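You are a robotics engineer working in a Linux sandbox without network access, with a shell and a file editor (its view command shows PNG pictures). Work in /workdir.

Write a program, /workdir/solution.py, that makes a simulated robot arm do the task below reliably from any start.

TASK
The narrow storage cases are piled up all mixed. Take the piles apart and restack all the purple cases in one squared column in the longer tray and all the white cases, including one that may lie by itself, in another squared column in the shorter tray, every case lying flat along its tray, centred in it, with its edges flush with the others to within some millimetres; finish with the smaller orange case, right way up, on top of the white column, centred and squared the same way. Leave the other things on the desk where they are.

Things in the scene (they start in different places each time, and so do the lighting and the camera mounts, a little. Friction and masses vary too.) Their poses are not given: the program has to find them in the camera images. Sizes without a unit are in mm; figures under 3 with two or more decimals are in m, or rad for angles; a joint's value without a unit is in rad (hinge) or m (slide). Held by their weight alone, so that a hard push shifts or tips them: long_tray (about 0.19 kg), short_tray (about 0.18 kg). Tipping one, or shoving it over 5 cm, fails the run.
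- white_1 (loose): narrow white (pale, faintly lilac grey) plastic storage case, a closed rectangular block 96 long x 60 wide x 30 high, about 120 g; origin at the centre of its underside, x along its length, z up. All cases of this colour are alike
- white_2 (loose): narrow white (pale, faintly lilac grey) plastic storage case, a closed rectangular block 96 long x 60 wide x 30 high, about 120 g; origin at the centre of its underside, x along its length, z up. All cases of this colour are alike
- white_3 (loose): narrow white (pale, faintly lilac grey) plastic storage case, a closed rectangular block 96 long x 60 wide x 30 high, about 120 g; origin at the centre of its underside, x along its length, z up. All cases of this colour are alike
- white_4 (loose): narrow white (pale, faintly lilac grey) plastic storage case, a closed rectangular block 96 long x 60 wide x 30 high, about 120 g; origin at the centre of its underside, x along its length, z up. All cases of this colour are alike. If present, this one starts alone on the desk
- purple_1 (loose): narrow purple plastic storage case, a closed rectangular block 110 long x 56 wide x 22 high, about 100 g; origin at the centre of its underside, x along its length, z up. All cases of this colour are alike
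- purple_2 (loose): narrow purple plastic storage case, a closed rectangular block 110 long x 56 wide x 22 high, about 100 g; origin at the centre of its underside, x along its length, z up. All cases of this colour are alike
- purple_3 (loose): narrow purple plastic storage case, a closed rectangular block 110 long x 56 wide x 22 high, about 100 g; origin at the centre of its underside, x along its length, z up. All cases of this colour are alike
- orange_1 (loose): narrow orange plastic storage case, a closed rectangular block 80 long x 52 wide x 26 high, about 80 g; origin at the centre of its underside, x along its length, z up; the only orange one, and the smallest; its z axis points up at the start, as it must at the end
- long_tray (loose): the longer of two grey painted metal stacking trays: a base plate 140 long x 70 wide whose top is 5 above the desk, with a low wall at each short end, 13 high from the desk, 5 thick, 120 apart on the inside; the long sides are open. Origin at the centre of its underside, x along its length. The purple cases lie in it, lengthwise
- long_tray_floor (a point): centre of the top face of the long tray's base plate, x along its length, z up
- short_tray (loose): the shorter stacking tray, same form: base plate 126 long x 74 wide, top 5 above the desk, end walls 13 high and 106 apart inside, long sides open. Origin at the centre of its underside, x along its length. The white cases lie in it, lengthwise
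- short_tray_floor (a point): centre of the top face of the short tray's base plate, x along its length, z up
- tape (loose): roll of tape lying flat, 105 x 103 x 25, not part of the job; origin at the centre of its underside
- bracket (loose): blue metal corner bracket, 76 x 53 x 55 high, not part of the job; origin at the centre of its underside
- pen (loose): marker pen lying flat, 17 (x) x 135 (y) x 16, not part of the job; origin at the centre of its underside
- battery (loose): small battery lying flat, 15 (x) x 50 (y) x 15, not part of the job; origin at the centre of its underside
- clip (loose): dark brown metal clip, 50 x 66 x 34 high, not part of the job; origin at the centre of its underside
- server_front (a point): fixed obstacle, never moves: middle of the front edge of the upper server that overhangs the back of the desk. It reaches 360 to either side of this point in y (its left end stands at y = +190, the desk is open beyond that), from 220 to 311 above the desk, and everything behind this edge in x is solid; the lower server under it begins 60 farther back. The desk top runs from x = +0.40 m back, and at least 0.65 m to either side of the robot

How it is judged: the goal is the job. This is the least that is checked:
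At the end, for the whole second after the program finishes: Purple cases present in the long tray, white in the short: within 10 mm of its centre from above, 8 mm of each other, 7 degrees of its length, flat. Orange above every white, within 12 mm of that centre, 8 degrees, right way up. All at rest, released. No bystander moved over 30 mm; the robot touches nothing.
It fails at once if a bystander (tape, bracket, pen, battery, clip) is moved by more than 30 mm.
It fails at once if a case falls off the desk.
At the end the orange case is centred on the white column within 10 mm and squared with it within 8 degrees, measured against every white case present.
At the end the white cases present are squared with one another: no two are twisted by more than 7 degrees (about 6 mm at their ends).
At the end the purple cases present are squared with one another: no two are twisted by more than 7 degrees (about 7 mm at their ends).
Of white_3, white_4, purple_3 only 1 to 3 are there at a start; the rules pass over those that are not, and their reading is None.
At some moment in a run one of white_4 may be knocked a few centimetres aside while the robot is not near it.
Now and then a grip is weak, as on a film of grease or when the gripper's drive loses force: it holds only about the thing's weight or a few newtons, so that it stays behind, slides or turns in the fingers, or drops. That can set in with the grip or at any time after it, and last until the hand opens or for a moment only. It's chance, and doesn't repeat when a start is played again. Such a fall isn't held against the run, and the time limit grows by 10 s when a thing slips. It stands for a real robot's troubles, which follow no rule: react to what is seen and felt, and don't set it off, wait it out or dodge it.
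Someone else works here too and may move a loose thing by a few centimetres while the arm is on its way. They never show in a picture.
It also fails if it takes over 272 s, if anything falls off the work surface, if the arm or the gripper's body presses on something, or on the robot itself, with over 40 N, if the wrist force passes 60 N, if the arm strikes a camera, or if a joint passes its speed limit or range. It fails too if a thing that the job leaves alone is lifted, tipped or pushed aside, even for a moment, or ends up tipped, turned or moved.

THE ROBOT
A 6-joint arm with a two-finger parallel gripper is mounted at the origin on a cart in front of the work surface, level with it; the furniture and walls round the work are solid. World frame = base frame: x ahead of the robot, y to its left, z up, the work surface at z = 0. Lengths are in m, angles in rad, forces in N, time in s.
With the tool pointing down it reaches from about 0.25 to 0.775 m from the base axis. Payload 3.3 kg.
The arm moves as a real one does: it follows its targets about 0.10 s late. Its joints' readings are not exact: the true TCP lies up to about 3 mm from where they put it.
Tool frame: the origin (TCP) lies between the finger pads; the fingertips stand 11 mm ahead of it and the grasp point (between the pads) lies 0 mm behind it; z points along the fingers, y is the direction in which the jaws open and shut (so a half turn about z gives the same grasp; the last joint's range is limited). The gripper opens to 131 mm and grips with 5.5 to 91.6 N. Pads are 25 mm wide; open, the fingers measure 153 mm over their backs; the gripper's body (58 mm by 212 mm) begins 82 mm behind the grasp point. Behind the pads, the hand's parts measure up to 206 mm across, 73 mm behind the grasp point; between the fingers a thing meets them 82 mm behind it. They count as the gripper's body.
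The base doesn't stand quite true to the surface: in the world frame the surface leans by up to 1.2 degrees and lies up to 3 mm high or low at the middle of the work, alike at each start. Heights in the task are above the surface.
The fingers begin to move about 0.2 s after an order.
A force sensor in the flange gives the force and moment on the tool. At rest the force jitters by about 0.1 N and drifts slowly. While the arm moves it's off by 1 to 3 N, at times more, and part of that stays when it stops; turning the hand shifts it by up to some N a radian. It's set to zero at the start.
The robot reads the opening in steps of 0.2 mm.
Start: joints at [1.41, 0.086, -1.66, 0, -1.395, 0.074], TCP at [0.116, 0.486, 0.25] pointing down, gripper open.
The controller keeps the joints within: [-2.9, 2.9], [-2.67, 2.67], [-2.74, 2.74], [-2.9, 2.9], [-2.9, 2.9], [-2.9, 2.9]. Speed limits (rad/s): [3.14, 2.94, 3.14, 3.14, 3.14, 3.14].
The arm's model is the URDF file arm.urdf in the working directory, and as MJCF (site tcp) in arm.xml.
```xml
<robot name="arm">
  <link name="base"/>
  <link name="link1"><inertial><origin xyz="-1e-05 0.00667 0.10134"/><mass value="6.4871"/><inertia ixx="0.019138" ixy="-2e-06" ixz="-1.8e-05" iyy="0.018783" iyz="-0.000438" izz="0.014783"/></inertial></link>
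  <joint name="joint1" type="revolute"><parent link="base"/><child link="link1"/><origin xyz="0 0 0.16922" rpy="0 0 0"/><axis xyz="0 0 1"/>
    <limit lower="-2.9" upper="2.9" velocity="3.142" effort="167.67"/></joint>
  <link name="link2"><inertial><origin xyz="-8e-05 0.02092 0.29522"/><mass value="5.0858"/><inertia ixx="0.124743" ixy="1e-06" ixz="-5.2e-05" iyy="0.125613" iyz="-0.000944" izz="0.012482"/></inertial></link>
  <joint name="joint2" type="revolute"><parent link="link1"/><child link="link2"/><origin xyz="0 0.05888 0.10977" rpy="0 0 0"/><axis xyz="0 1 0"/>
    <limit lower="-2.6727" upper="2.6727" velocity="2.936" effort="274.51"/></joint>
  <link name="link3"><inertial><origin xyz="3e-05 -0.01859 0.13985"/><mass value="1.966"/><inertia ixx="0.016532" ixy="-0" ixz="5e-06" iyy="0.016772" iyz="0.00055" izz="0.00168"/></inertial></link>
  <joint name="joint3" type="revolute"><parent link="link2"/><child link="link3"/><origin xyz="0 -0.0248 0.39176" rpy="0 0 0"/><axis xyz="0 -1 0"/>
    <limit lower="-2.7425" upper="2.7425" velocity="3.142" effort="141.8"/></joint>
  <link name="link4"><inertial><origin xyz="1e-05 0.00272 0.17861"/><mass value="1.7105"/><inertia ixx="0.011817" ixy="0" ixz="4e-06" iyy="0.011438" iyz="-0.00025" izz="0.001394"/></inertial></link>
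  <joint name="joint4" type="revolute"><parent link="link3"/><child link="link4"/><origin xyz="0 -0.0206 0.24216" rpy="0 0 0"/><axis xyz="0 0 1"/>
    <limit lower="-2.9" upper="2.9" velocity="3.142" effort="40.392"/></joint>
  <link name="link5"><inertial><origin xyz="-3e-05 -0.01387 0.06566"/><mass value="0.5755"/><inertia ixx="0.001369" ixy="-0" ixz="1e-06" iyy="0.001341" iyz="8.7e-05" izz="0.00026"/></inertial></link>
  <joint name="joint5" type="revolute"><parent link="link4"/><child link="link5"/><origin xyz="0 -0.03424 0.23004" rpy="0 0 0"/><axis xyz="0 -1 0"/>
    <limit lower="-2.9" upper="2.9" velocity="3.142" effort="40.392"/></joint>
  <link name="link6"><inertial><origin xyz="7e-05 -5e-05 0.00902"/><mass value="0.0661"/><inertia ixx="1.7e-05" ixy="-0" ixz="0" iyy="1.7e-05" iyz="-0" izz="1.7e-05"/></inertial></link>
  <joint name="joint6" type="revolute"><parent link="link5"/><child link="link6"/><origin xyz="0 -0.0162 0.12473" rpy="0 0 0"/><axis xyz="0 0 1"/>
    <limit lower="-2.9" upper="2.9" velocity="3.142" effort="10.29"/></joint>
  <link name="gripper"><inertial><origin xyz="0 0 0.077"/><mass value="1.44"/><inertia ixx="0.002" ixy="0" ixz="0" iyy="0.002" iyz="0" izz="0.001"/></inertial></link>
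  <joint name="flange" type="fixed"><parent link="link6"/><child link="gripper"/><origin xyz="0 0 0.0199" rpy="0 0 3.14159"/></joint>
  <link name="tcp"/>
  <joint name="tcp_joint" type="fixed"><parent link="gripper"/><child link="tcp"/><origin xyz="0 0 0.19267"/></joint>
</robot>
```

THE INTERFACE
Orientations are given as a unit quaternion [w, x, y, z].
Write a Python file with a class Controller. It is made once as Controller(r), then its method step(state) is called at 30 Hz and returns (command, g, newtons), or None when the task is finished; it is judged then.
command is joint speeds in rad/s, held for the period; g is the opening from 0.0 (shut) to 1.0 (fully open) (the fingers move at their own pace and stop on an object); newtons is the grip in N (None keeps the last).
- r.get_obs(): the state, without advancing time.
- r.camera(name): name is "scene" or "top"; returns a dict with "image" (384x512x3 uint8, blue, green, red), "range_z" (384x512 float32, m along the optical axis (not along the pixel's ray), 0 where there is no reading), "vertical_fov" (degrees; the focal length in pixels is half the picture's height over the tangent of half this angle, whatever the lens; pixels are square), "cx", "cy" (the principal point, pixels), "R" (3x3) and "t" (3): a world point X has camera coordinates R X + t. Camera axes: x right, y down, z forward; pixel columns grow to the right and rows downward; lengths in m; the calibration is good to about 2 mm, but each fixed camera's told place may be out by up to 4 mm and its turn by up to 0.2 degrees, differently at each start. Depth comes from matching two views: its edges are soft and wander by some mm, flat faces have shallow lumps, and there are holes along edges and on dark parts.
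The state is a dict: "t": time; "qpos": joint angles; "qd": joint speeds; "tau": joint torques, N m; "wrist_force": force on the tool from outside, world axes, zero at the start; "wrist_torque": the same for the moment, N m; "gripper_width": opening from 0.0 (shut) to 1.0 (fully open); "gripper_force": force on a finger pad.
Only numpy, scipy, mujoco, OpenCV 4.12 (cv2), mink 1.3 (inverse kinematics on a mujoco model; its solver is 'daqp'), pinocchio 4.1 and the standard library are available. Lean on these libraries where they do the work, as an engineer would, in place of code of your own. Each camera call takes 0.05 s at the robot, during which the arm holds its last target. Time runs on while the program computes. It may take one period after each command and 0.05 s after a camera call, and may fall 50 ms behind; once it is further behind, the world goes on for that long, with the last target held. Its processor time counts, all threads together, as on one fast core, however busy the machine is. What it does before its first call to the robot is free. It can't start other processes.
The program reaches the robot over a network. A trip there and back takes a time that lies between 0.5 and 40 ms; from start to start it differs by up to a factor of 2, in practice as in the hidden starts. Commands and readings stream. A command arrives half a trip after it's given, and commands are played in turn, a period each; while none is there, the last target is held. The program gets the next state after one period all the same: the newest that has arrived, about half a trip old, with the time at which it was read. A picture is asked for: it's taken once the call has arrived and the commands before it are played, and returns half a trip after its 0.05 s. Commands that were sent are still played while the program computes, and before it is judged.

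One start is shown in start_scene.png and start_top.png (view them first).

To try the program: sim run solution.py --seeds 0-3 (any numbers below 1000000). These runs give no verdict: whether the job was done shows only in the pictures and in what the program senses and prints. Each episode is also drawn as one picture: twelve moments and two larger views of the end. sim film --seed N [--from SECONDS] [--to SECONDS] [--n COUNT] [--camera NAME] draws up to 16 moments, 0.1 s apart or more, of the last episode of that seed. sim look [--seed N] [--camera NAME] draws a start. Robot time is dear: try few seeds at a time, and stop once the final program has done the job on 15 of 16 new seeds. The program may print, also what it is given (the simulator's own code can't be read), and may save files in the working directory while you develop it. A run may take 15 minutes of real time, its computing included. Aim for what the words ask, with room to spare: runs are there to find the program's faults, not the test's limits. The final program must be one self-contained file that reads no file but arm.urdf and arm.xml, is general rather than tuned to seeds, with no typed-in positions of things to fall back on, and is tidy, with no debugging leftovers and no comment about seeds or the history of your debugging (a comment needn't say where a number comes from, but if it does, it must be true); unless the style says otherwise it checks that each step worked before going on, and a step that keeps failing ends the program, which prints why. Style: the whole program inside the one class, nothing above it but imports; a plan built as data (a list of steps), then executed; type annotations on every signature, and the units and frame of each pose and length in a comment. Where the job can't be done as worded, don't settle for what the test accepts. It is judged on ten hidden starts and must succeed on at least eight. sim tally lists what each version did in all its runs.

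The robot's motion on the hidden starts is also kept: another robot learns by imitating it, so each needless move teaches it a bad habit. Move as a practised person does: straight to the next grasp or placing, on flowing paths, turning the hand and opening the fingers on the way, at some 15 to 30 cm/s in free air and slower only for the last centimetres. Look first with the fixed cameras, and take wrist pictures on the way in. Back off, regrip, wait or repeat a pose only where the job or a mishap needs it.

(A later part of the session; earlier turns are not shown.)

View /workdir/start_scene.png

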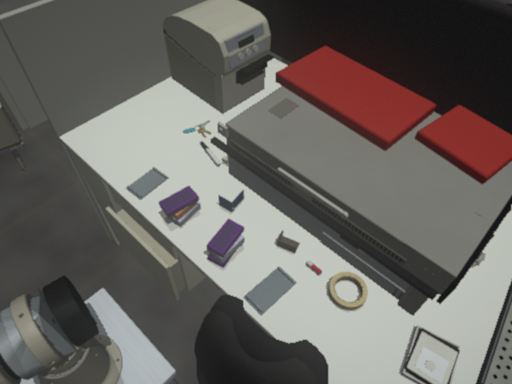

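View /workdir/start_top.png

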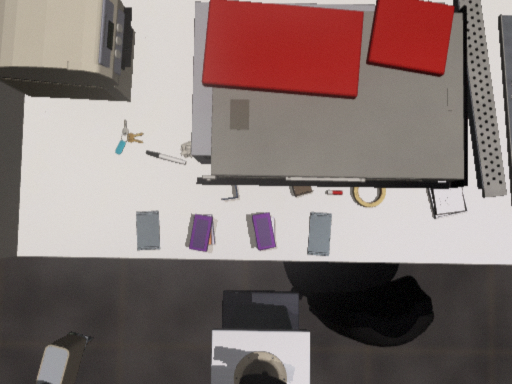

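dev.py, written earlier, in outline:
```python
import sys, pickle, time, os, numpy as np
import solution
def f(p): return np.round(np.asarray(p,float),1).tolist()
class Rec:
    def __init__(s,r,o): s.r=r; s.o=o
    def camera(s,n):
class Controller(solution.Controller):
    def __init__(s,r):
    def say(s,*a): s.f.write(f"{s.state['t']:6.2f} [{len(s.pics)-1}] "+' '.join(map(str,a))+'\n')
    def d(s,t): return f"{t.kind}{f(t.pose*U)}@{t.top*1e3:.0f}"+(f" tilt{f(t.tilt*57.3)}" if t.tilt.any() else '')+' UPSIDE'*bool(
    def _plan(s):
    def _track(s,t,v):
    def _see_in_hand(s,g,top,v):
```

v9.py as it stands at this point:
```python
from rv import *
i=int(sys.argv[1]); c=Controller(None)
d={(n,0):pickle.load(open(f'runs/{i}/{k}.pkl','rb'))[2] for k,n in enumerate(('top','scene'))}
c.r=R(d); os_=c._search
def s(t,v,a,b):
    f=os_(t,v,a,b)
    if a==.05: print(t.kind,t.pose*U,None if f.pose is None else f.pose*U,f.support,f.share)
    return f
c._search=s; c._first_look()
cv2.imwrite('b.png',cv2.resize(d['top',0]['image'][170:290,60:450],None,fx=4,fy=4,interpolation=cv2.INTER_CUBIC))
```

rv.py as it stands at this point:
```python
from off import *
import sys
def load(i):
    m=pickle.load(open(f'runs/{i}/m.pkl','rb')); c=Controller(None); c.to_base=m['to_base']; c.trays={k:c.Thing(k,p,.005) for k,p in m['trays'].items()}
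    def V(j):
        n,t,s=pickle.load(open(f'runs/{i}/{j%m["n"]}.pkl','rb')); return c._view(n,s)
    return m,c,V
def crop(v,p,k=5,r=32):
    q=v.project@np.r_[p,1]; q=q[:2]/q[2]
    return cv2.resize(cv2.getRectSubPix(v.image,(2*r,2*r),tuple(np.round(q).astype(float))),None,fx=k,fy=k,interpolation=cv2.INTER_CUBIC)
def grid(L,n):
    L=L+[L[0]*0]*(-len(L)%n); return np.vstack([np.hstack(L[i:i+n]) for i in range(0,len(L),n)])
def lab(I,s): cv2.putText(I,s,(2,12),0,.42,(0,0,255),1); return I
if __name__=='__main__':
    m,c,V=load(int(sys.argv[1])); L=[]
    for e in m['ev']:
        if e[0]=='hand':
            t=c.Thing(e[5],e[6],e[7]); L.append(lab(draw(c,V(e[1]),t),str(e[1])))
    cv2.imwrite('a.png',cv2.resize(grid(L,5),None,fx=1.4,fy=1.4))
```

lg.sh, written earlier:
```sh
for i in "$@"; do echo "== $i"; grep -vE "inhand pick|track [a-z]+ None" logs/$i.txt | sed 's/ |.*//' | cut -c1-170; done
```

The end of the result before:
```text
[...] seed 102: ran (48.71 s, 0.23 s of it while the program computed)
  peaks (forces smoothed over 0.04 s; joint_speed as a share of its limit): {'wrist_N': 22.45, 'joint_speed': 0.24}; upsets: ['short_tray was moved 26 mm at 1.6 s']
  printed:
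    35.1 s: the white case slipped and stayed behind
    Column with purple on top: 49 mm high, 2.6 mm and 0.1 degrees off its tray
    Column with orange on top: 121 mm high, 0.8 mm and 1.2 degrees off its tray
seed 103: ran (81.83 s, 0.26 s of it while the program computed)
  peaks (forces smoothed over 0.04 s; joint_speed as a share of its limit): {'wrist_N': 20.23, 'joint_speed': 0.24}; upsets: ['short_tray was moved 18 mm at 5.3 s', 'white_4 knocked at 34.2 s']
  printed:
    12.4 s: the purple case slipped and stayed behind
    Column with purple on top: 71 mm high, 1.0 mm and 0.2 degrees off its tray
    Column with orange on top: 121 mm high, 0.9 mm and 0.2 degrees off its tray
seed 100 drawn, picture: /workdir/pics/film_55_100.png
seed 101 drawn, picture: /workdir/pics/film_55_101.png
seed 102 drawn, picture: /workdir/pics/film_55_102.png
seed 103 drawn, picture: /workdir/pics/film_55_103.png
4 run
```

```bash
cd /workdir && cat > fe.py <<'E'
import cv2,sys,glob,numpy as np
L=[]
for s in sys.argv[1:]:
    I=cv2.imread(sorted(glob.glob(f'pics/film_*_{s}.png'),key=lambda p:int(p.split('_')[1]))[-1])[675:]
    a=cv2.resize(I[170:330,110:500],None,fx=2.4,fy=2.4,interpolation=cv2.INTER_CUBIC); b=cv2.resize(I[150:430,720:1060],None,fx=2,fy=2,interpolation=cv2.INTER_CUBIC)
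    a=cv2.copyMakeBorder(a,0,b.shape[0]-a.shape[0],0,0,0); r=np.hstack([a,b]); cv2.putText(r,s,(5,450),0,1,(0,255,255),2); L.append(r)
cv2.imwrite('b.png',np.vstack(L))
E
python fe.py 100 101 102 103
```

View /workdir/b.png

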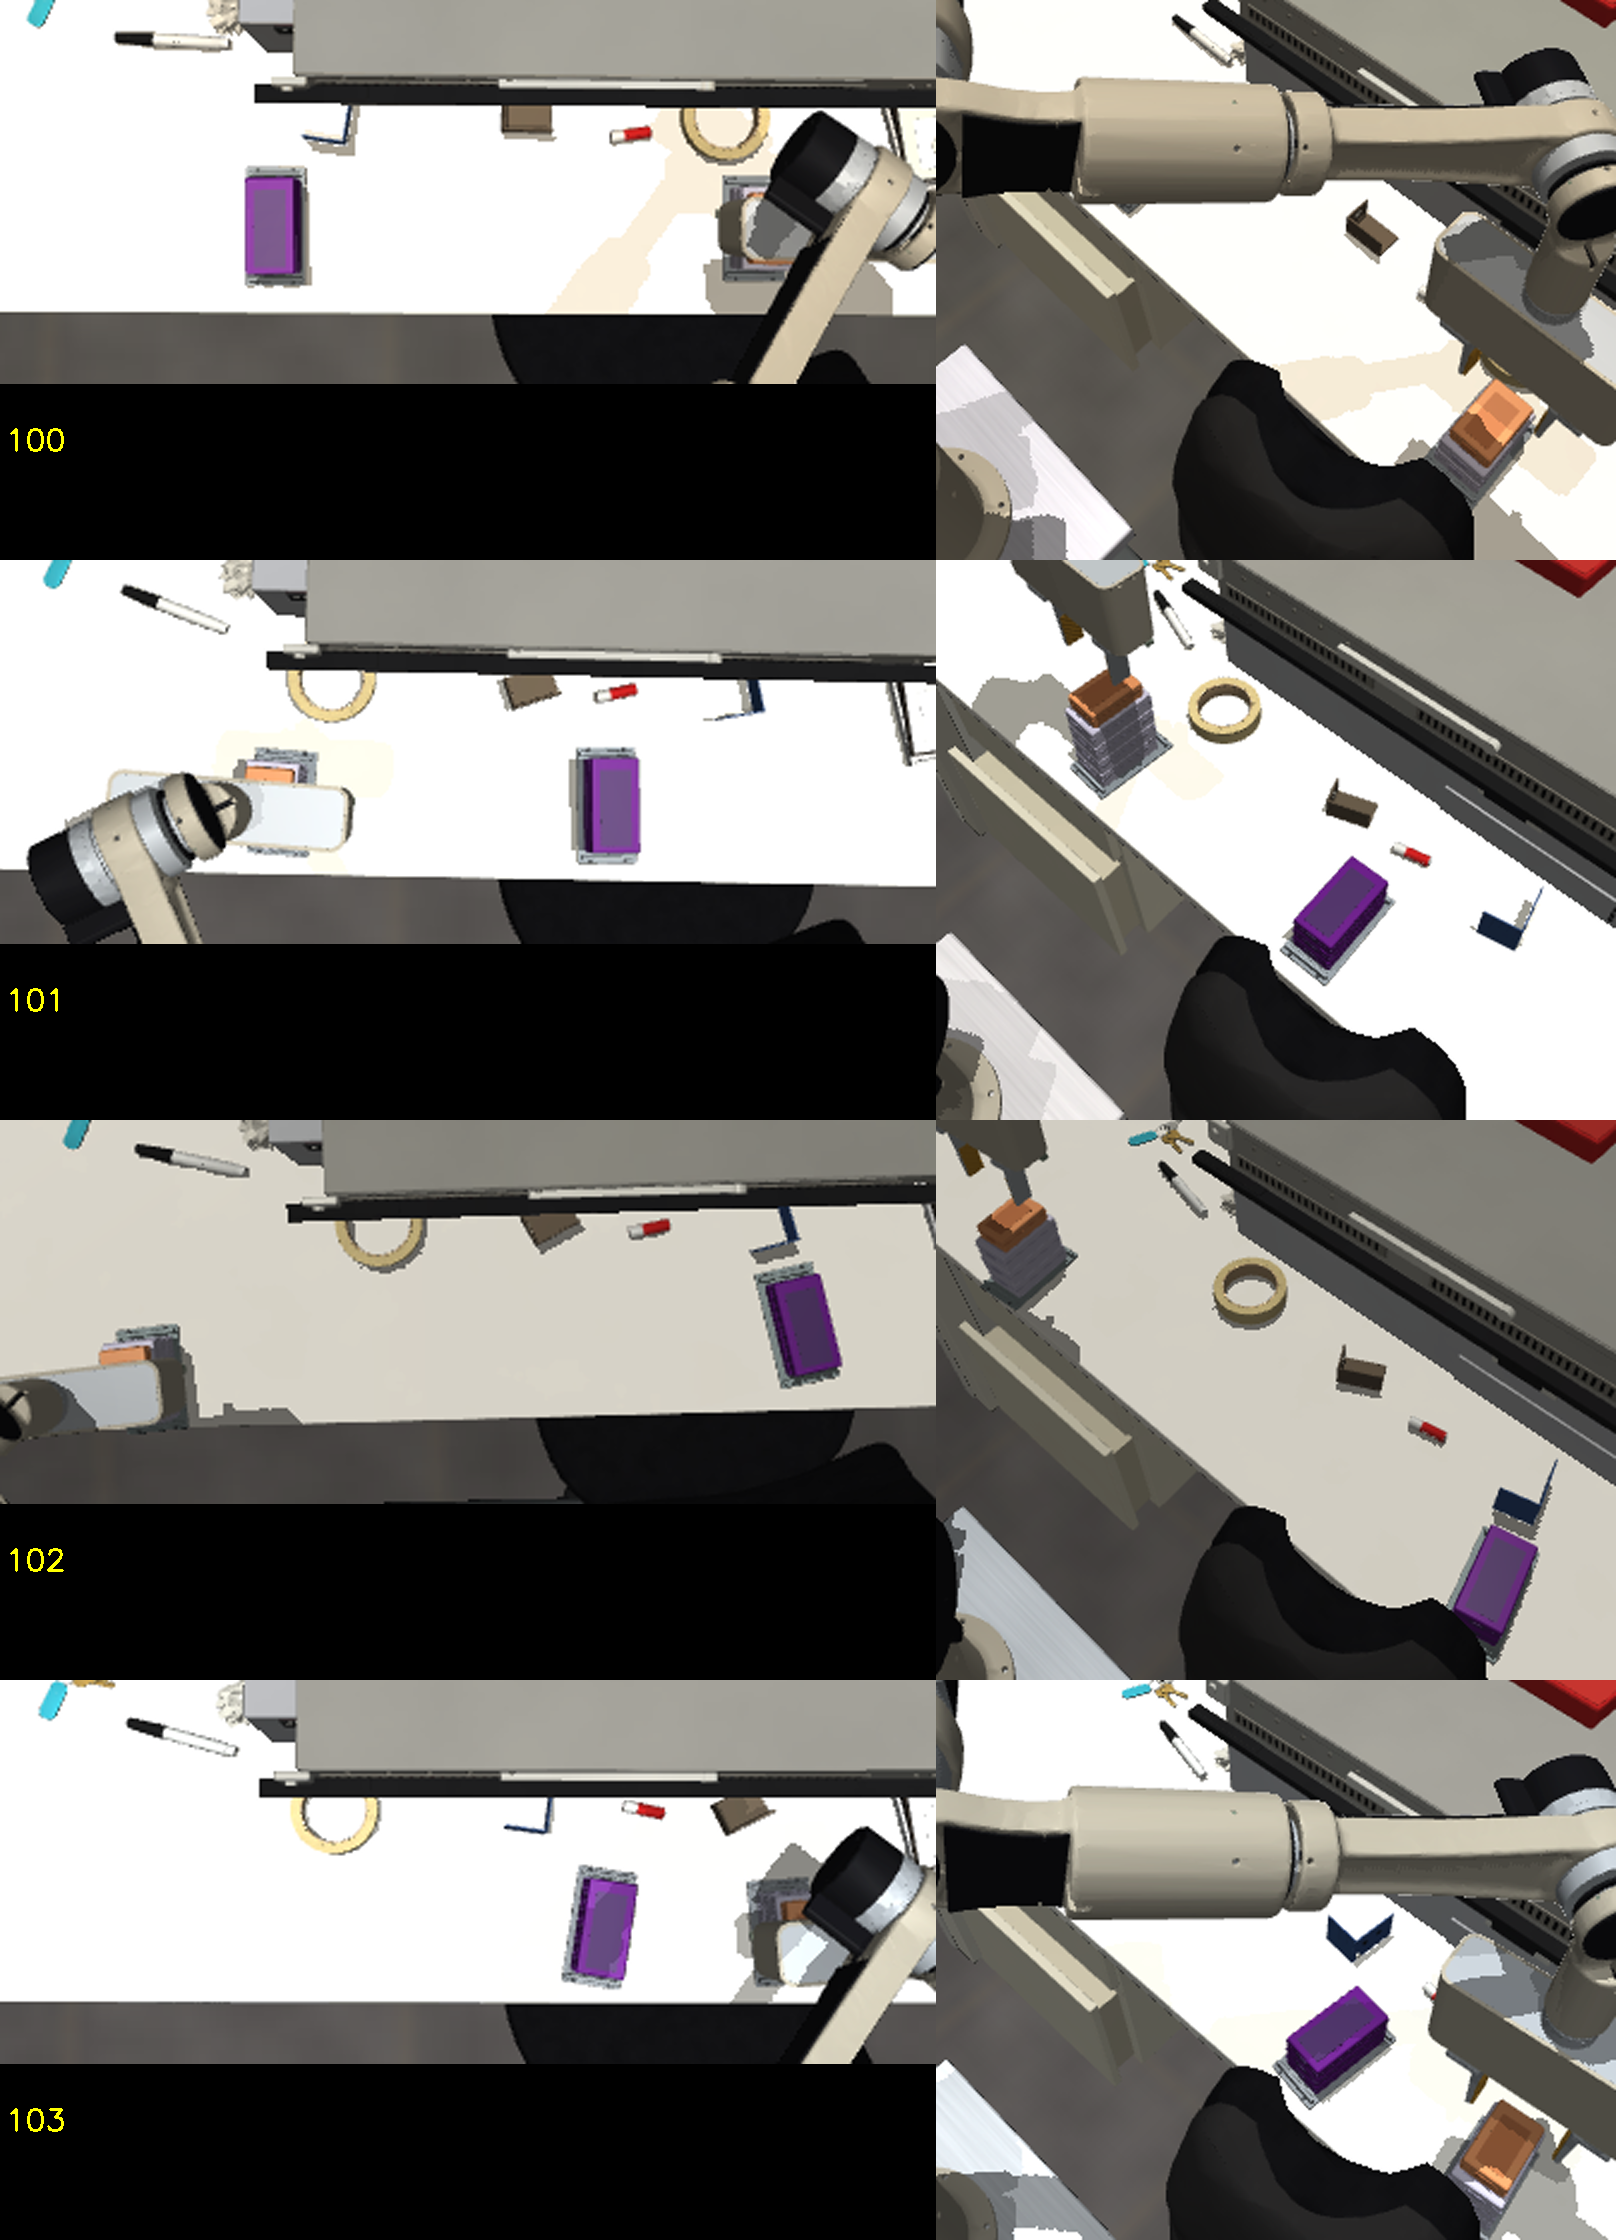

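```bash
cd /workdir && sim run solution.py --seeds 104-107; sim run solution.py --seeds 108-111; sim film --seed 103 --from 75 --to 77 --n 2 --camera top; python -c "
import cv2,glob
for p in glob.glob('pics/part_*_103.png'): print(p,cv2.imread(p).shape)"
```

```text
seed 104: ran (53.66 s, 0.19 s of it while the program computed)
  peaks (forces smoothed over 0.04 s; joint_speed as a share of its limit): {'wrist_N': 24.31, 'joint_speed': 0.28}
  printed:
    Column with purple on top: 71 mm high, 0.8 mm and 0.4 degrees off its tray
    Column with orange on top: 121 mm high, 0.8 mm and 0.1 degrees off its tray
seed 105: ran (53.89 s, 0.23 s of it while the program computed)
  peaks (forces smoothed over 0.04 s; joint_speed as a share of its limit): {'wrist_N': 21.26, 'joint_speed': 0.23}; upsets: ['short_tray was moved 29 mm at 6.1 s']
  printed:
    Column with purple on top: 71 mm high, 0.6 mm and 0.2 degrees off its tray
    Column with orange on top: 121 mm high, 1.8 mm and 0.1 degrees off its tray
seed 106: ran (278.01 s, 1.62 s of it while the program computed)
  peaks (forces smoothed over 0.04 s; joint_speed as a share of its limit): {'wrist_N': 30.32, 'joint_speed': 0.33}; upsets: ['white_4 knocked at 50.7 s']
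  printed:
    26.4 s: the place for the purple case has changed
    59.1 s: the place for the white case has changed
    75.2 s: there is no room to park the purple case
    121.9 s: the long tray is not ready any more
    165.7 s: the short tray is not ready any more
    214.3 s: no remaining case can be seen, gripped and placed
    226.2 s: the place for the purple case has changed
    226.2 s: no remaining case can be seen, gripped and placed
    253.9 s: the place for the purple case has changed
    270.9 s: the long tray is not ready any more
    Stopped: the cases do not stay where they are put
seed 107: ran (49.03 s, 0.26 s of it while the program computed)
  peaks (forces smoothed over 0.04 s; joint_speed as a share of its limit): {'wrist_N': 22.45, 'joint_speed': 0.3}
  printed:
    Column with purple on top: 49 mm high, 1.0 mm and 0.4 degrees off its tray
    Column with orange on top: 121 mm high, 0.2 mm and 0.3 degrees off its tray
seed 104 drawn, picture: /workdir/pics/film_59_104.png
seed 105 drawn, picture: /workdir/pics/film_59_105.png
seed 106 drawn, picture: /workdir/pics/film_59_106.png
seed 107 drawn, picture: /workdir/pics/film_59_107.png
4 run
seed 108: ran (57.73 s, 0.2 s of it while the program computed)
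  peaks (forces smoothed over 0.04 s; joint_speed as a share of its limit): {'wrist_N': 22.91, 'joint_speed': 0.3}; upsets: ['short_tray was moved 27 mm at 4.8 s']
  printed:
    22.3 s: the purple case fell out of the hand
    Column with purple on top: 71 mm high, 0.4 mm and 0.2 degrees off its tray
    Column with orange on top: 121 mm high, 1.1 mm and 0.5 degrees off its tray
seed 109: ran (42.5 s, 0.2 s of it while the program computed)
  peaks (forces smoothed over 0.04 s; joint_speed as a share of its limit): {'wrist_N': 22.72, 'joint_speed': 0.28}
  printed:
    Column with purple on top: 71 mm high, 1.1 mm and 0.1 degrees off its tray
    Column with orange on top: 91 mm high, 2.1 mm and 0.1 degrees off its tray
seed 110: ran (103.43 s, 0.46 s of it while the program computed)
  peaks (forces smoothed over 0.04 s; joint_speed as a share of its limit): {'wrist_N': 25.34, 'joint_speed': 0.22}; upsets: ['white_4 knocked at 39.8 s']
  printed:
    12.3 s: the white case slipped and stayed behind
    14.7 s: the place for the white case has changed
    26.1 s: the place for the white case has changed
    Column with purple on top: 71 mm high, 0.5 mm and 0.4 degrees off its tray
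    Column with orange on top: 151 mm high, 1.9 mm and 0.1 degrees off its tray
seed 111: ran (163.56 s, 0.56 s of it while the program computed)
  peaks (forces smoothed over 0.04 s; joint_speed as a share of its limit): {'wrist_N': 23.42, 'joint_speed': 0.34}; upsets: ['white_4 knocked at 23.7 s']
  printed:
    25.3 s: the place for the purple case has changed
    42.7 s: the long tray is not ready any more
    50.4 s: the place for the purple case has changed
    58.1 s: the place for the purple case has changed
    62.6 s: the place for the purple case has changed
    65.0 s: the long tray is not ready any more
    72.3 s: the place for the purple case has changed
    79.7 s: the place for the purple case has changed
    84.1 s: the place for the purple case has changed
    86.5 s: the long tray is not ready any more
    92.6 s: the long tray is not ready any more
    97.6 s: the long tray is not ready any more
    103.9 s: the place for the purple case has changed
    109.3 s: the long tray is not ready any more
    115.2 s: the long tray is not ready any more
    121.6 s: the place for the purple case has changed
    126.9 s: the long tray is not ready any more
    134.1 s: the place for the purple case has changed
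    139.6 s: the long tray is not ready any more
    146.8 s: the place for the purple case has changed
    152.2 s: the long tray is not ready any more
    158.2 s: the long tray is not ready any more
    Stopped: the cases do not stay where they are put
seed 108 drawn, picture: /workdir/pics/film_63_108.png
seed 109 drawn, picture: /workdir/pics/film_63_109.png
seed 110 drawn, picture: /workdir/pics/film_63_110.png
seed 111 drawn, picture: /workdir/pics/film_63_111.png
4 run
picture: /workdir/pics/part_3_103.png
pics/part_3_103.png (450, 1200, 3)
```

```bash
cd /workdir && cat > dev2.py <<'E'
import sys; sys.path.insert(0,'/workdir')
import dev
class Controller(dev.Controller):
    "Stops early."
    def _plan(s):
        if s.state['t']>66: s.MAX_FAILURES=0; raise s.Failure('enough')
        return super()._plan()
E
sim run dev2.py --seeds 106,110,111 | grep -E "seed|run|s:"; sh lg.sh 36 37 38
```

```text
seed 106: ran (67.77 s, 1.05 s of it while the program computed)
  peaks (forces smoothed over 0.04 s; joint_speed as a share of its limit): {'wrist_N': 29.51, 'joint_speed': 0.24}; upsets: ['white_4 knocked at 53.7 s']
    run 38
    7.0 s: the white case slipped and stayed behind
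    29.1 s: the place for the purple case has changed
    31.8 s: the purple case fell out of the hand
    45.1 s: the place for the purple case has changed
    66.3 s: enough
seed 110: ran (58.41 s, 0.47 s of it while the program computed)
  peaks (forces smoothed over 0.04 s; joint_speed as a share of its limit): {'wrist_N': 25.25, 'joint_speed': 0.22}; upsets: ['white_4 knocked at 39.6 s']
    run 36
seed 111: ran (68.52 s, 0.62 s of it while the program computed)
  peaks (forces smoothed over 0.04 s; joint_speed as a share of its limit): {'wrist_N': 22.77, 'joint_speed': 0.34}; upsets: ['white_4 knocked at 23.7 s']
    run 37
    25.3 s: the place for the purple case has changed
    42.8 s: the long tray is not ready any more
    49.1 s: the long tray is not ready any more
    54.5 s: the long tray is not ready any more
    61.0 s: the place for the purple case has changed
    67.0 s: the long tray is not ready any more
    67.0 s: enough
seed 106 drawn, picture: /workdir/pics/film_66_106.png
seed 110 drawn, picture: /workdir/pics/film_66_110.png
seed 111 drawn, picture: /workdir/pics/film_66_111.png
3 run
== 36
  0.00 [1] PLAN ['_reach'] white[460.2, 0.2, -6.8]@30 -> short[466.3, -378.6, -2.4]@5 g [0.0, 0.0, 0.0, 92.0]
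  8.38 [6]   inhand PLACE [0.0, 0.0, 0.0] off [-3.1, -1.1, -1.4, -2.1, 0.6] NOFIT dz -0.6 F [-8.1, 1.6, 14.9]
  8.71 [7] PLAN ['_reach'] white[462.3, -190.8, -6.8]@108 -> short[466.2, -378.7, -2.4]@5 g [-0.0, 0.0, 0.0, 92.0]
 13.66 [13]   inhand PLACE [0.6, 0.5, 0.0] off [-3.0, 0.4, -1.6, -0.1, 0.4]  dz -0.4 F [-8.2, 1.2, 14.2]
 13.99 [14] PLAN ['_reach'] purple[466.2, -186.5, -2.8]@78 -> long[463.0, 195.2, 2.6]@5 g [0.0, 0.0, 0.0, 88.0]
 19.17 [19]   inhand PLACE [-0.4, -0.6, 0.0] off [-3.2, 1.2, -1.3, 1.0, 0.8]  dz 0.5 F [-9.5, -3.0, 20.2]
 19.51 [20] PLAN ['_reach'] purple[476.6, 382.0, 25.6]@74 -> long[462.9, 195.1, 2.5]@5 g [-0.0, 0.0, 0.0, 88.0]
 24.18 [25]   inhand PLACE [-0.1, -0.1, 0.0] off [-2.3, 1.6, -1.5, 0.1, 0.0]  dz -0.4 F [-10.1, -2.0, 19.5]
 24.52 [26] PLAN ['_reach'] white[479.9, 380.7, 14.7]@52 -> short[466.2, -378.7, -2.4]@5 g [-0.0, 0.0, 0.0, 92.0]
 31.40 [32]   inhand PLACE [-0.7, 0.1, 0.0] off [-2.1, 0.8, -1.6, -0.1, 1.1]  dz -1.2 F [-8.0, 1.6, 10.4]
 31.74 [33] PLAN ['_reach'] purple[480.8, 381.7, 5.8]@22 -> long[462.9, 195.1, 2.5]@5 g [0.0, 0.0, 0.0, 88.0]
 38.45 [38]   inhand PLACE [-0.2, -0.1, 0.0] off [-1.8, 0.7, -1.4, 0.5, 0.3]  dz -0.4 F [-10.9, 0.6, 18.2]
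 38.78 [39] PLAN ['_reach'] orange[462.8, -189.1, 1.2]@56 -> None[465.0, -40.0, -2.4]@0 g [-0.0, 0.0, 0.0, 84.0]
 44.17 [44] PLAN ['_reach'] white[458.9, -188.2, 0.4]@30 -> short[466.2, -378.7, -2.4]@5 g [-0.0, 0.0, 0.0, 92.0]
 48.88 [49]   inhand PLACE [0.2, -0.0, 0.0] off [-1.8, 0.8, -1.5, 0.7, 0.2]  dz -0.2 F [-7.8, 1.4, 10.7]
 49.21 [50] PLAN ['_reach'] orange[465.8, -40.1, -1.4]@26 -> short[466.2, -378.7, -2.4]@5 g [-0.0, 0.0, 0.0, 84.0]
 55.42 [55]   inhand PLACE [0.2, -0.0, 0.0] off [-1.8, 1.0, -1.5, 0.6, 0.5]  dz -0.4 F [-7.9, 0.2, 11.4]
 55.76 [56] PLAN []
 56.83 [58] PLAN []
== 37
  0.00 [1] PLAN ['_reach'] white[457.1, -192.1, 6.1]@30 -> short[461.9, -5.2, -9.7]@5 g [-0.0, 0.0, 0.0, 92.0]
  7.42 [6]   inhand PLACE [0.4, -1.0, 0.0] off [0.5, 0.4, 0.6, 3.0, -0.2]  dz 0.1 F [-6.0, -1.2, 24.0]
  7.77 [7] PLAN ['_reach'] purple[469.6, 182.2, 17.5]@74 -> long[464.7, -379.4, 10.2]@5 g [0.0, 0.0, 0.0, 88.0]
 13.88 [12]   inhand PLACE [0.0, 0.0, 0.0] off [0.4, 0.3, 0.7, 3.6, 0.5] NOFIT dz -0.4 F [-2.4, -0.5, 12.9]
 14.22 [13] PLAN ['_reach'] white[469.6, 179.6, 10.0]@52 -> short[461.9, -5.2, -9.9]@5 g [-0.0, 0.0, 0.0, 92.0]
 16.58 [14]   track scene long [10.1, 1.9, 0.3] long[474.8, -377.5, 10.4]@5 
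 17.56 [15]   track top long [-10.8, -1.0, -0.4] long[463.9, -378.5, 10.0]@5 
 17.89 [16]   track scene long [10.8, 0.9, 0.3] long[474.8, -377.5, 10.3]@5 
 18.37 [17]   track top long [-10.7, -1.0, -0.3] long[464.1, -378.5, 10.0]@5 
 19.13 [18]   track scene long [10.7, 0.9, 0.3] long[474.8, -377.6, 10.3]@5 
 20.21 [19]   inhand PLACE [0.0, -0.2, 0.0] off [0.7, 0.3, 0.8, 3.6, 0.4]  dz -0.2 F [-4.0, -1.5, 17.5]
 20.31 [20]   track top long [-10.7, -1.1, -0.4] long[464.1, -378.7, 9.9]@5 
 20.54 [20] PLAN ['_reach'] purple[474.3, 183.2, 13.4]@22 -> long[464.1, -378.7, 9.9]@5 g [0.0, 0.0, 0.0, 88.0]
 23.05 [23]   track scene long [10.6, 1.3, 0.3] long[474.7, -377.4, 10.2]@5 
 25.29 [24]   track scene white [7.2, 6.3, -0.2] white[470.4, -0.0, -9.7]@65 
 25.29 [24] PLAN ['_carry'] purple[474.2, 183.1, 13.4]@22 -> None[468.3, -175.0, 10.2]@0 g [0.0, 0.0, 0.5, 88.0]
 27.20 [26]   track top long [-10.7, -1.3, -0.1] long[464.1, -378.7, 10.1]@5 
 27.43 [26] PLAN ['_reach'] white[470.6, -0.1, -9.4]@65 -> None[465.0, 165.0, -9.9]@0 g [-0.0, 0.0, 0.0, 92.0]
 30.81 [30]   track scene long [10.7, 1.1, 0.2] long[474.7, -377.6, 10.3]@5 
 31.98 [31]   track top long [-10.7, -1.2, -0.4] long[464.0, -378.8, 9.9]@5 
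 32.22 [31] PLAN ['_reach'] white[467.4, -2.3, -9.7]@35 -> short[461.9, -5.2, -9.9]@5 g [0.0, 0.0, 0.0, 92.0]
 33.22 [32]   track scene long [10.7, 1.6, 0.2] long[474.7, -377.2, 10.2]@5 
 34.19 [33]   track top long [-10.7, -1.6, -0.3] long[464.1, -378.8, 9.8]@5 
 34.52 [34]   track scene long [10.7, 1.3, 0.4] long[474.8, -377.5, 10.3]@5 
 36.27 [36]   inhand PLACE [0.1, -0.0, 0.0] off [0.9, 0.4, 0.9, 3.5, 0.4]  dz -0.1 F [-4.8, -1.7, 23.2]
 36.38 [37]   track top long [-10.7, -1.1, -0.3] long[464.1, -378.6, 9.9]@5 
 36.61 [37] PLAN ['_reach'] white[465.5, 165.1, -9.7]@30 -> short[461.9, -5.2, -9.9]@5 g [0.0, 0.0, 0.0, 92.0]
 37.61 [38]   track scene long [10.7, 1.0, 0.3] long[474.8, -377.5, 10.2]@5 
 38.62 [39]   track top long [-10.8, -1.0, -0.1] long[463.9, -378.6, 10.2]@5 
 38.95 [40]   track scene long [10.8, 1.0, 0.1] long[474.7, -377.6, 10.3]@5 
 39.53 [41]   track top long [-10.7, -1.0, -0.4] long[464.1, -378.6, 9.9]@5 
 40.21 [42]   track scene long [10.7, 1.2, 0.1] long[474.7, -377.4, 10.0]@5 
 41.34 [43]   inhand PLACE [-0.1, -0.0, 0.0] off [0.9, 0.3, 0.9, 3.5, 0.5]  dz -0.1 F [-4.9, -2.1, 21.6]
 41.45 [44]   track top long [-10.7, -1.1, 0.0] long[464.0, -378.4, 10.1]@5 
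 41.68 [44] PLAN ['_reach'] purple[469.5, -174.6, 10.1]@22 -> long[464.0, -378.4, 10.1]@5 g [-0.0, 0.0, 0.0, 88.0]
 42.75 [45]   track scene long [10.7, 1.0, -0.0] long[474.8, -377.4, 10.0]@5 
 42.75 [45] PLAN ['_reach'] purple[466.0, -379.3, 10.4]@27 -> long[474.8, -377.4, 10.0]@5 g [-0.0, 0.0, 0.0, 88.0]
 47.70 [50]   inhand PLACE [0.0, 0.0, 0.0] off [0.9, 0.3, 0.9, 3.5, 0.7] NOFIT dz 3.9 F [-4.3, -0.3, 25.0]
 48.04 [51] PLAN ['_reach'] purple[469.5, -174.6, 10.1]@22 -> long[474.8, -377.4, 10.0]@5 g [-0.0, 0.0, 0.0, 88.0]
 49.11 [52]   track scene long [19.3, 3.5, -1.0] long[494.1, -373.9, 9.0]@5 
 49.11 [52] PLAN ['_reach'] purple[477.1, -377.4, 10.3]@27 -> long[494.1, -373.9, 9.0]@5 g [0.0, 0.0, 0.0, 88.0]
 53.07 [57]   inhand PLACE [-0.6, 0.3, 0.0] off [1.1, 0.2, 0.9, 4.3, 0.8]  dz 1.0 F [-3.4, -2.8, 6.6]
 53.41 [58] PLAN ['_reach'] purple[469.5, -174.6, 10.1]@22 -> long[494.1, -373.9, 9.0]@5 g [-0.0, 0.0, 0.0, 88.0]
 54.48 [59]   track scene long [18.5, 2.6, 0.2] long[512.6, -371.3, 9.3]@5 
 54.48 [59] PLAN ['_reach'] purple[494.1, -373.9, 9.0]@27 -> long[512.6, -371.3, 9.3]@5 g [-0.0, 0.0, 0.0, 88.0]
 58.26 [64]   inhand PLACE [-0.2, 0.0, 0.0] off [1.2, 0.2, 0.8, 4.7, 1.0]  dz 1.7 F [-2.2, -2.1, 5.8]
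 58.60 [65] PLAN ['_reach'] purple[469.4, -174.7, 10.1]@22 -> long[512.6, -371.3, 9.3]@5 g [-0.0, 0.0, 0.0, 88.0]
 60.60 [67]   track top long [-49.0, -7.3, 1.1] long[463.6, -378.6, 10.4]@5 
 60.98 [67] PLAN ['_reach'] purple[512.4, -372.9, 8.0]@27 -> long[463.6, -378.6, 10.4]@5 g [-0.0, 0.0, 0.0, 88.0]
 65.55 [72]   inhand PLACE [0.0, 0.0, 0.0] off [1.2, 0.2, 0.8, 4.7, 0.6] NOFIT dz -0.5 F [-1.3, -2.7, 3.0]
 65.89 [73] PLAN ['_reach'] purple[469.5, -174.7, 10.0]@22 -> long[463.6, -378.6, 10.4]@5 g [0.0, 0.0, 0.0, 88.0]
 66.99 [74]   track scene long [10.7, 1.0, 0.2] long[474.3, -377.6, 10.6]@5 
== 38
  0.00 [1]   track top long [-0.5, -0.3, -1.8] long[473.2, 375.1, 2.5]@5 
  0.00 [1]   track top short [-1.3, -3.6, -0.2] short[488.0, 187.0, -10.4]@5 
  0.00 [1] PLAN ['_reach'] white[481.5, -192.6, -12.1]@30 -> short[488.0, 187.0, -10.4]@5 g [0.0, 0.0, 0.0, 92.0]
  6.98 [5]   track scene white [-1.6, 2.0, 0.2] white[479.9, -190.7, -11.8]@30 
  6.98 [5] PLAN ['_reach'] white[479.9, -190.7, -11.8]@30 -> short[487.4, 187.1, -10.4]@5 g [-0.0, 0.0, 0.0, 92.0]
 12.30 [10]   inhand PLACE [-0.6, -0.3, 0.0] off [-1.6, 1.6, -2.8, 0.9, 0.7]  dz -0.6 F [1.7, -4.4, 18.9]
 12.41 [11]   track top long [5.4, 3.9, 0.4] long[478.6, 379.1, 2.9]@5 
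 12.65 [11] PLAN ['_reach'] white[467.1, -3.2, -27.1]@108 -> short[486.6, 187.1, -10.0]@5 g [0.0, 0.0, 0.0, 92.0]
 17.74 [17]   inhand PLACE [-0.2, -0.1, 0.0] off [-1.3, 1.8, -2.6, 1.5, 0.2]  dz -0.3 F [2.4, -4.9, 18.6]
 18.10 [18] PLAN ['_reach'] purple[466.2, -8.5, -22.3]@78 -> long[478.6, 379.1, 2.9]@5 g [0.0, 0.0, 0.0, 88.0]
 24.27 [23]   inhand PLACE [0.3, 0.5, 0.0] off [-1.0, 1.5, -2.8, 0.8, 0.1]  dz -0.0 F [0.4, -3.2, 23.8]
 24.63 [24] PLAN ['_reach'] purple[485.6, -379.9, -10.7]@74 -> long[478.6, 379.1, 2.9]@5 g [0.0, 0.0, 0.0, 88.0]
 29.08 [26] PLAN ['_reach'] purple[485.6, -379.9, -10.7]@74 -> None[482.6, -165.0, 2.9]@0 g [0.0, 0.0, 0.0, 88.0]
 29.45 [27]   track scene purple [3.5, 5.1, -0.7] purple[483.8, 387.0, 2.6]@27 
 30.40 [28]   track top purple [-3.3, -5.0, 0.6] purple[480.5, 382.0, 3.3]@27 
 30.75 [29]   track scene purple [2.9, 4.9, -0.8] purple[483.4, 386.9, 2.5]@27 
 31.76 [30] PLAN ['_stand_back_and_survey']
 34.73 [32] PLAN ['_reach'] purple[480.5, 379.6, 3.0]@36 -> long[478.6, 379.1, 2.9]@5 g [-0.0, 0.0, 0.0, 88.0]
 36.52 [33]   track scene long [8.7, -5.7, 1.2] long[487.3, 373.3, 4.2]@5 
 40.29 [37]   inhand PLACE [-0.1, 0.5, 0.0] off [-0.8, 1.6, -2.9, 0.8, 0.5]  dz 4.7 F [-0.7, -2.2, 24.9]
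 40.65 [38] PLAN ['_reach'] purple[484.6, -374.3, -10.8]@74 -> long[487.3, 373.3, 4.2]@5 g [0.0, 0.0, 0.0, 88.0]
 44.69 [40]   track top long [11.8, -1.4, -0.8] long[499.0, 372.0, 3.4]@5 
 45.08 [40] PLAN ['_reach'] purple[488.9, 375.0, 5.4]@27 -> long[499.0, 372.0, 3.4]@5 g [0.0, 0.0, 0.0, 88.0]
 49.88 [44]   track scene long [-11.3, 0.4, 0.1] long[487.7, 372.3, 3.5]@5 
 50.22 [45]   track scene long [-0.0, 1.5, 1.1] long[487.7, 373.8, 4.6]@5 
 51.46 [46]   inhand PLACE [-0.3, 0.2, 0.0] off [-0.2, 1.9, -3.1, -0.0, 0.4]  dz -0.1 F [1.8, -3.2, 13.6]
 51.82 [47] PLAN ['_reach'] purple[484.5, -374.4, -10.7]@74 -> long[487.7, 373.8, 4.6]@5 g [0.0, 0.0, 0.0, 88.0]
 55.89 [49]   track top white [-1.0, -6.6, -0.4] white[485.7, 180.5, -10.6]@65 
 60.36 [52]   inhand PLACE [-0.7, 0.1, 0.0] off [-0.1, 2.6, -3.2, -0.1, 0.7]  dz 3.1 F [-0.2, -5.8, 19.3]
 60.72 [53] PLAN ['_reach'] white[485.4, 180.7, -10.5]@65 -> None[487.2, -165.0, -10.0]@0 g [-0.0, 0.0, 0.0, 92.0]
 61.78 [54]   track scene purple [-0.6, 1.7, 2.3] purple[488.3, 377.1, 7.3]@49
```

```bash
cd /workdir && python v9.py 38; cp b.png a.png; cat > v16.py <<'E'
from rv import *
L=[]
for i,js in((38,(0,1,3,11,25,27,28,33,40,44)),(37,(14,15,52,59))):
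    m,c,V=load(i)
    for j in js:
        e=[e for e in m['ev'] if e[0]=='track' and e[1]==max(j,1) and e[2]=='long'][0]
        L.append(lab(cv2.resize(draw(c,V(j),c.Thing('long',e[6],.005)),None,fx=1.5,fy=1.5),f'{i} {j}'))
    print(m['to_base'])
cv2.imwrite('b.png',grid(L,5))
E
python v16.py
```

View /workdir/b.png

View /workdir/a.png

```text
long [560. 306.   0.] None 11.0 0.0
long [560. 306.   0.] None 11.0 0.0
short [560. 306.   0.] None 11.0 0.0
short [560. 306.   0.] None 11.0 0.0
long [496. 362.   0.] [470.  371.3   4.3] 38.0 0.6428571428571429
short [496. 362.   0.] [478.  371.8   4.4] 40.0 0.875
long [560. -50.   0.] None 7.0 0.0
long [560. -50.   0.] None 7.0 0.0
short [560. -50.   0.] None 11.0 0.0
short [560. -50.   0.] None 11.0 0.0
long [564.  42.   0.] None 11.0 0.0
long [564.  42.   0.] None 7.0 0.0
short [564.  42.   0.] None 10.0 0.0
short [564.  42.   0.] None 10.0 0.0
long [536. 174.   0.] None 11.0 0.0
long [536. 174.   0.] None 11.0 0.0
short [536. 174.   0.] None 11.0 0.0
short [536. 174.   0.] [485.4 186.6 -10.2] 40.0 0.875
long [564. 254.   0.] None 10.0 0.0
long [564. 254.   0.] None 11.0 0.0
short [564. 254.   0.] None 11.0 0.0
short [564. 254.   0.] None 11.0 0.0
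long [ 524. -138.    0.] None 11.0 0.0
long [ 524. -138.    0.] None 11.0 0.0
short [ 524. -138.    0.] None 11.0 0.0
short [ 524. -138.    0.] None 11.0 0.0
long [576.  -6.   0.] None 10.0 0.0
long [576.  -6.   0.] None 11.0 0.0
short [576.  -6.   0.] None 11.0 0.0
short [576.  -6.   0.] None 11.0 0.0
long [588. -94.   0.] [646.2 -90.8  22.4] 13.0 0.7777777777777778
short [588. -94.   0.] [641.6 -95.2  20.8] 14.0 0.875
long [ 556. -194.    0.] None 11.0 0.0
long [ 556. -194.    0.] None 11.0 0.0
short [ 556. -194.    0.] None 11.0 0.0
short [ 556. -194.    0.] [ 545.6 -201.8  -10.8] 22.0 0.6153846153846154
long [544. 106.   0.] None 11.0 0.0
long [544. 106.   0.] None 11.0 0.0
short [544. 106.   0.] None 11.0 0.0
short [544. 106.   0.] None 11.0 0.0
long [ 576. -414.    0.] None 11.0 0.0
long [ 576. -414.    0.] [ 527.7 -390.6  -10.6] 18.0 0.7142857142857143
short [ 576. -414.    0.] None 11.0 0.0
short [ 576. -414.    0.] [ 535.  -390.   -10.5] 18.0 0.8571428571428571
{'top': array([[ 1.,  0.,  0., -0.],
       [ 0.,  1.,  0., -0.],
       [-0., -0.,  1.,  0.],
       [ 0.,  0.,  0.,  1.]]), 'scene': array([[ 1.,  0.,  0.,  0.],
       [ 0.,  1.,  0.,  0.],
       [ 0., -0.,  1.,  0.],
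       [ 0.,  0.,  0.,  1.]])}
{'top': array([[ 1.,  0.,  0.,  0.],
       [ 0.,  1.,  0., -0.],
       [ 0., -0.,  1., -0.],
       [ 0.,  0.,  0.,  1.]]), 'scene': array([[ 1.,  0.,  0.,  0.],
       [ 0.,  1.,  0.,  0.],
       [ 0., -0.,  1.,  0.],
       [ 0.,  0.,  0.,  1.]])}
```

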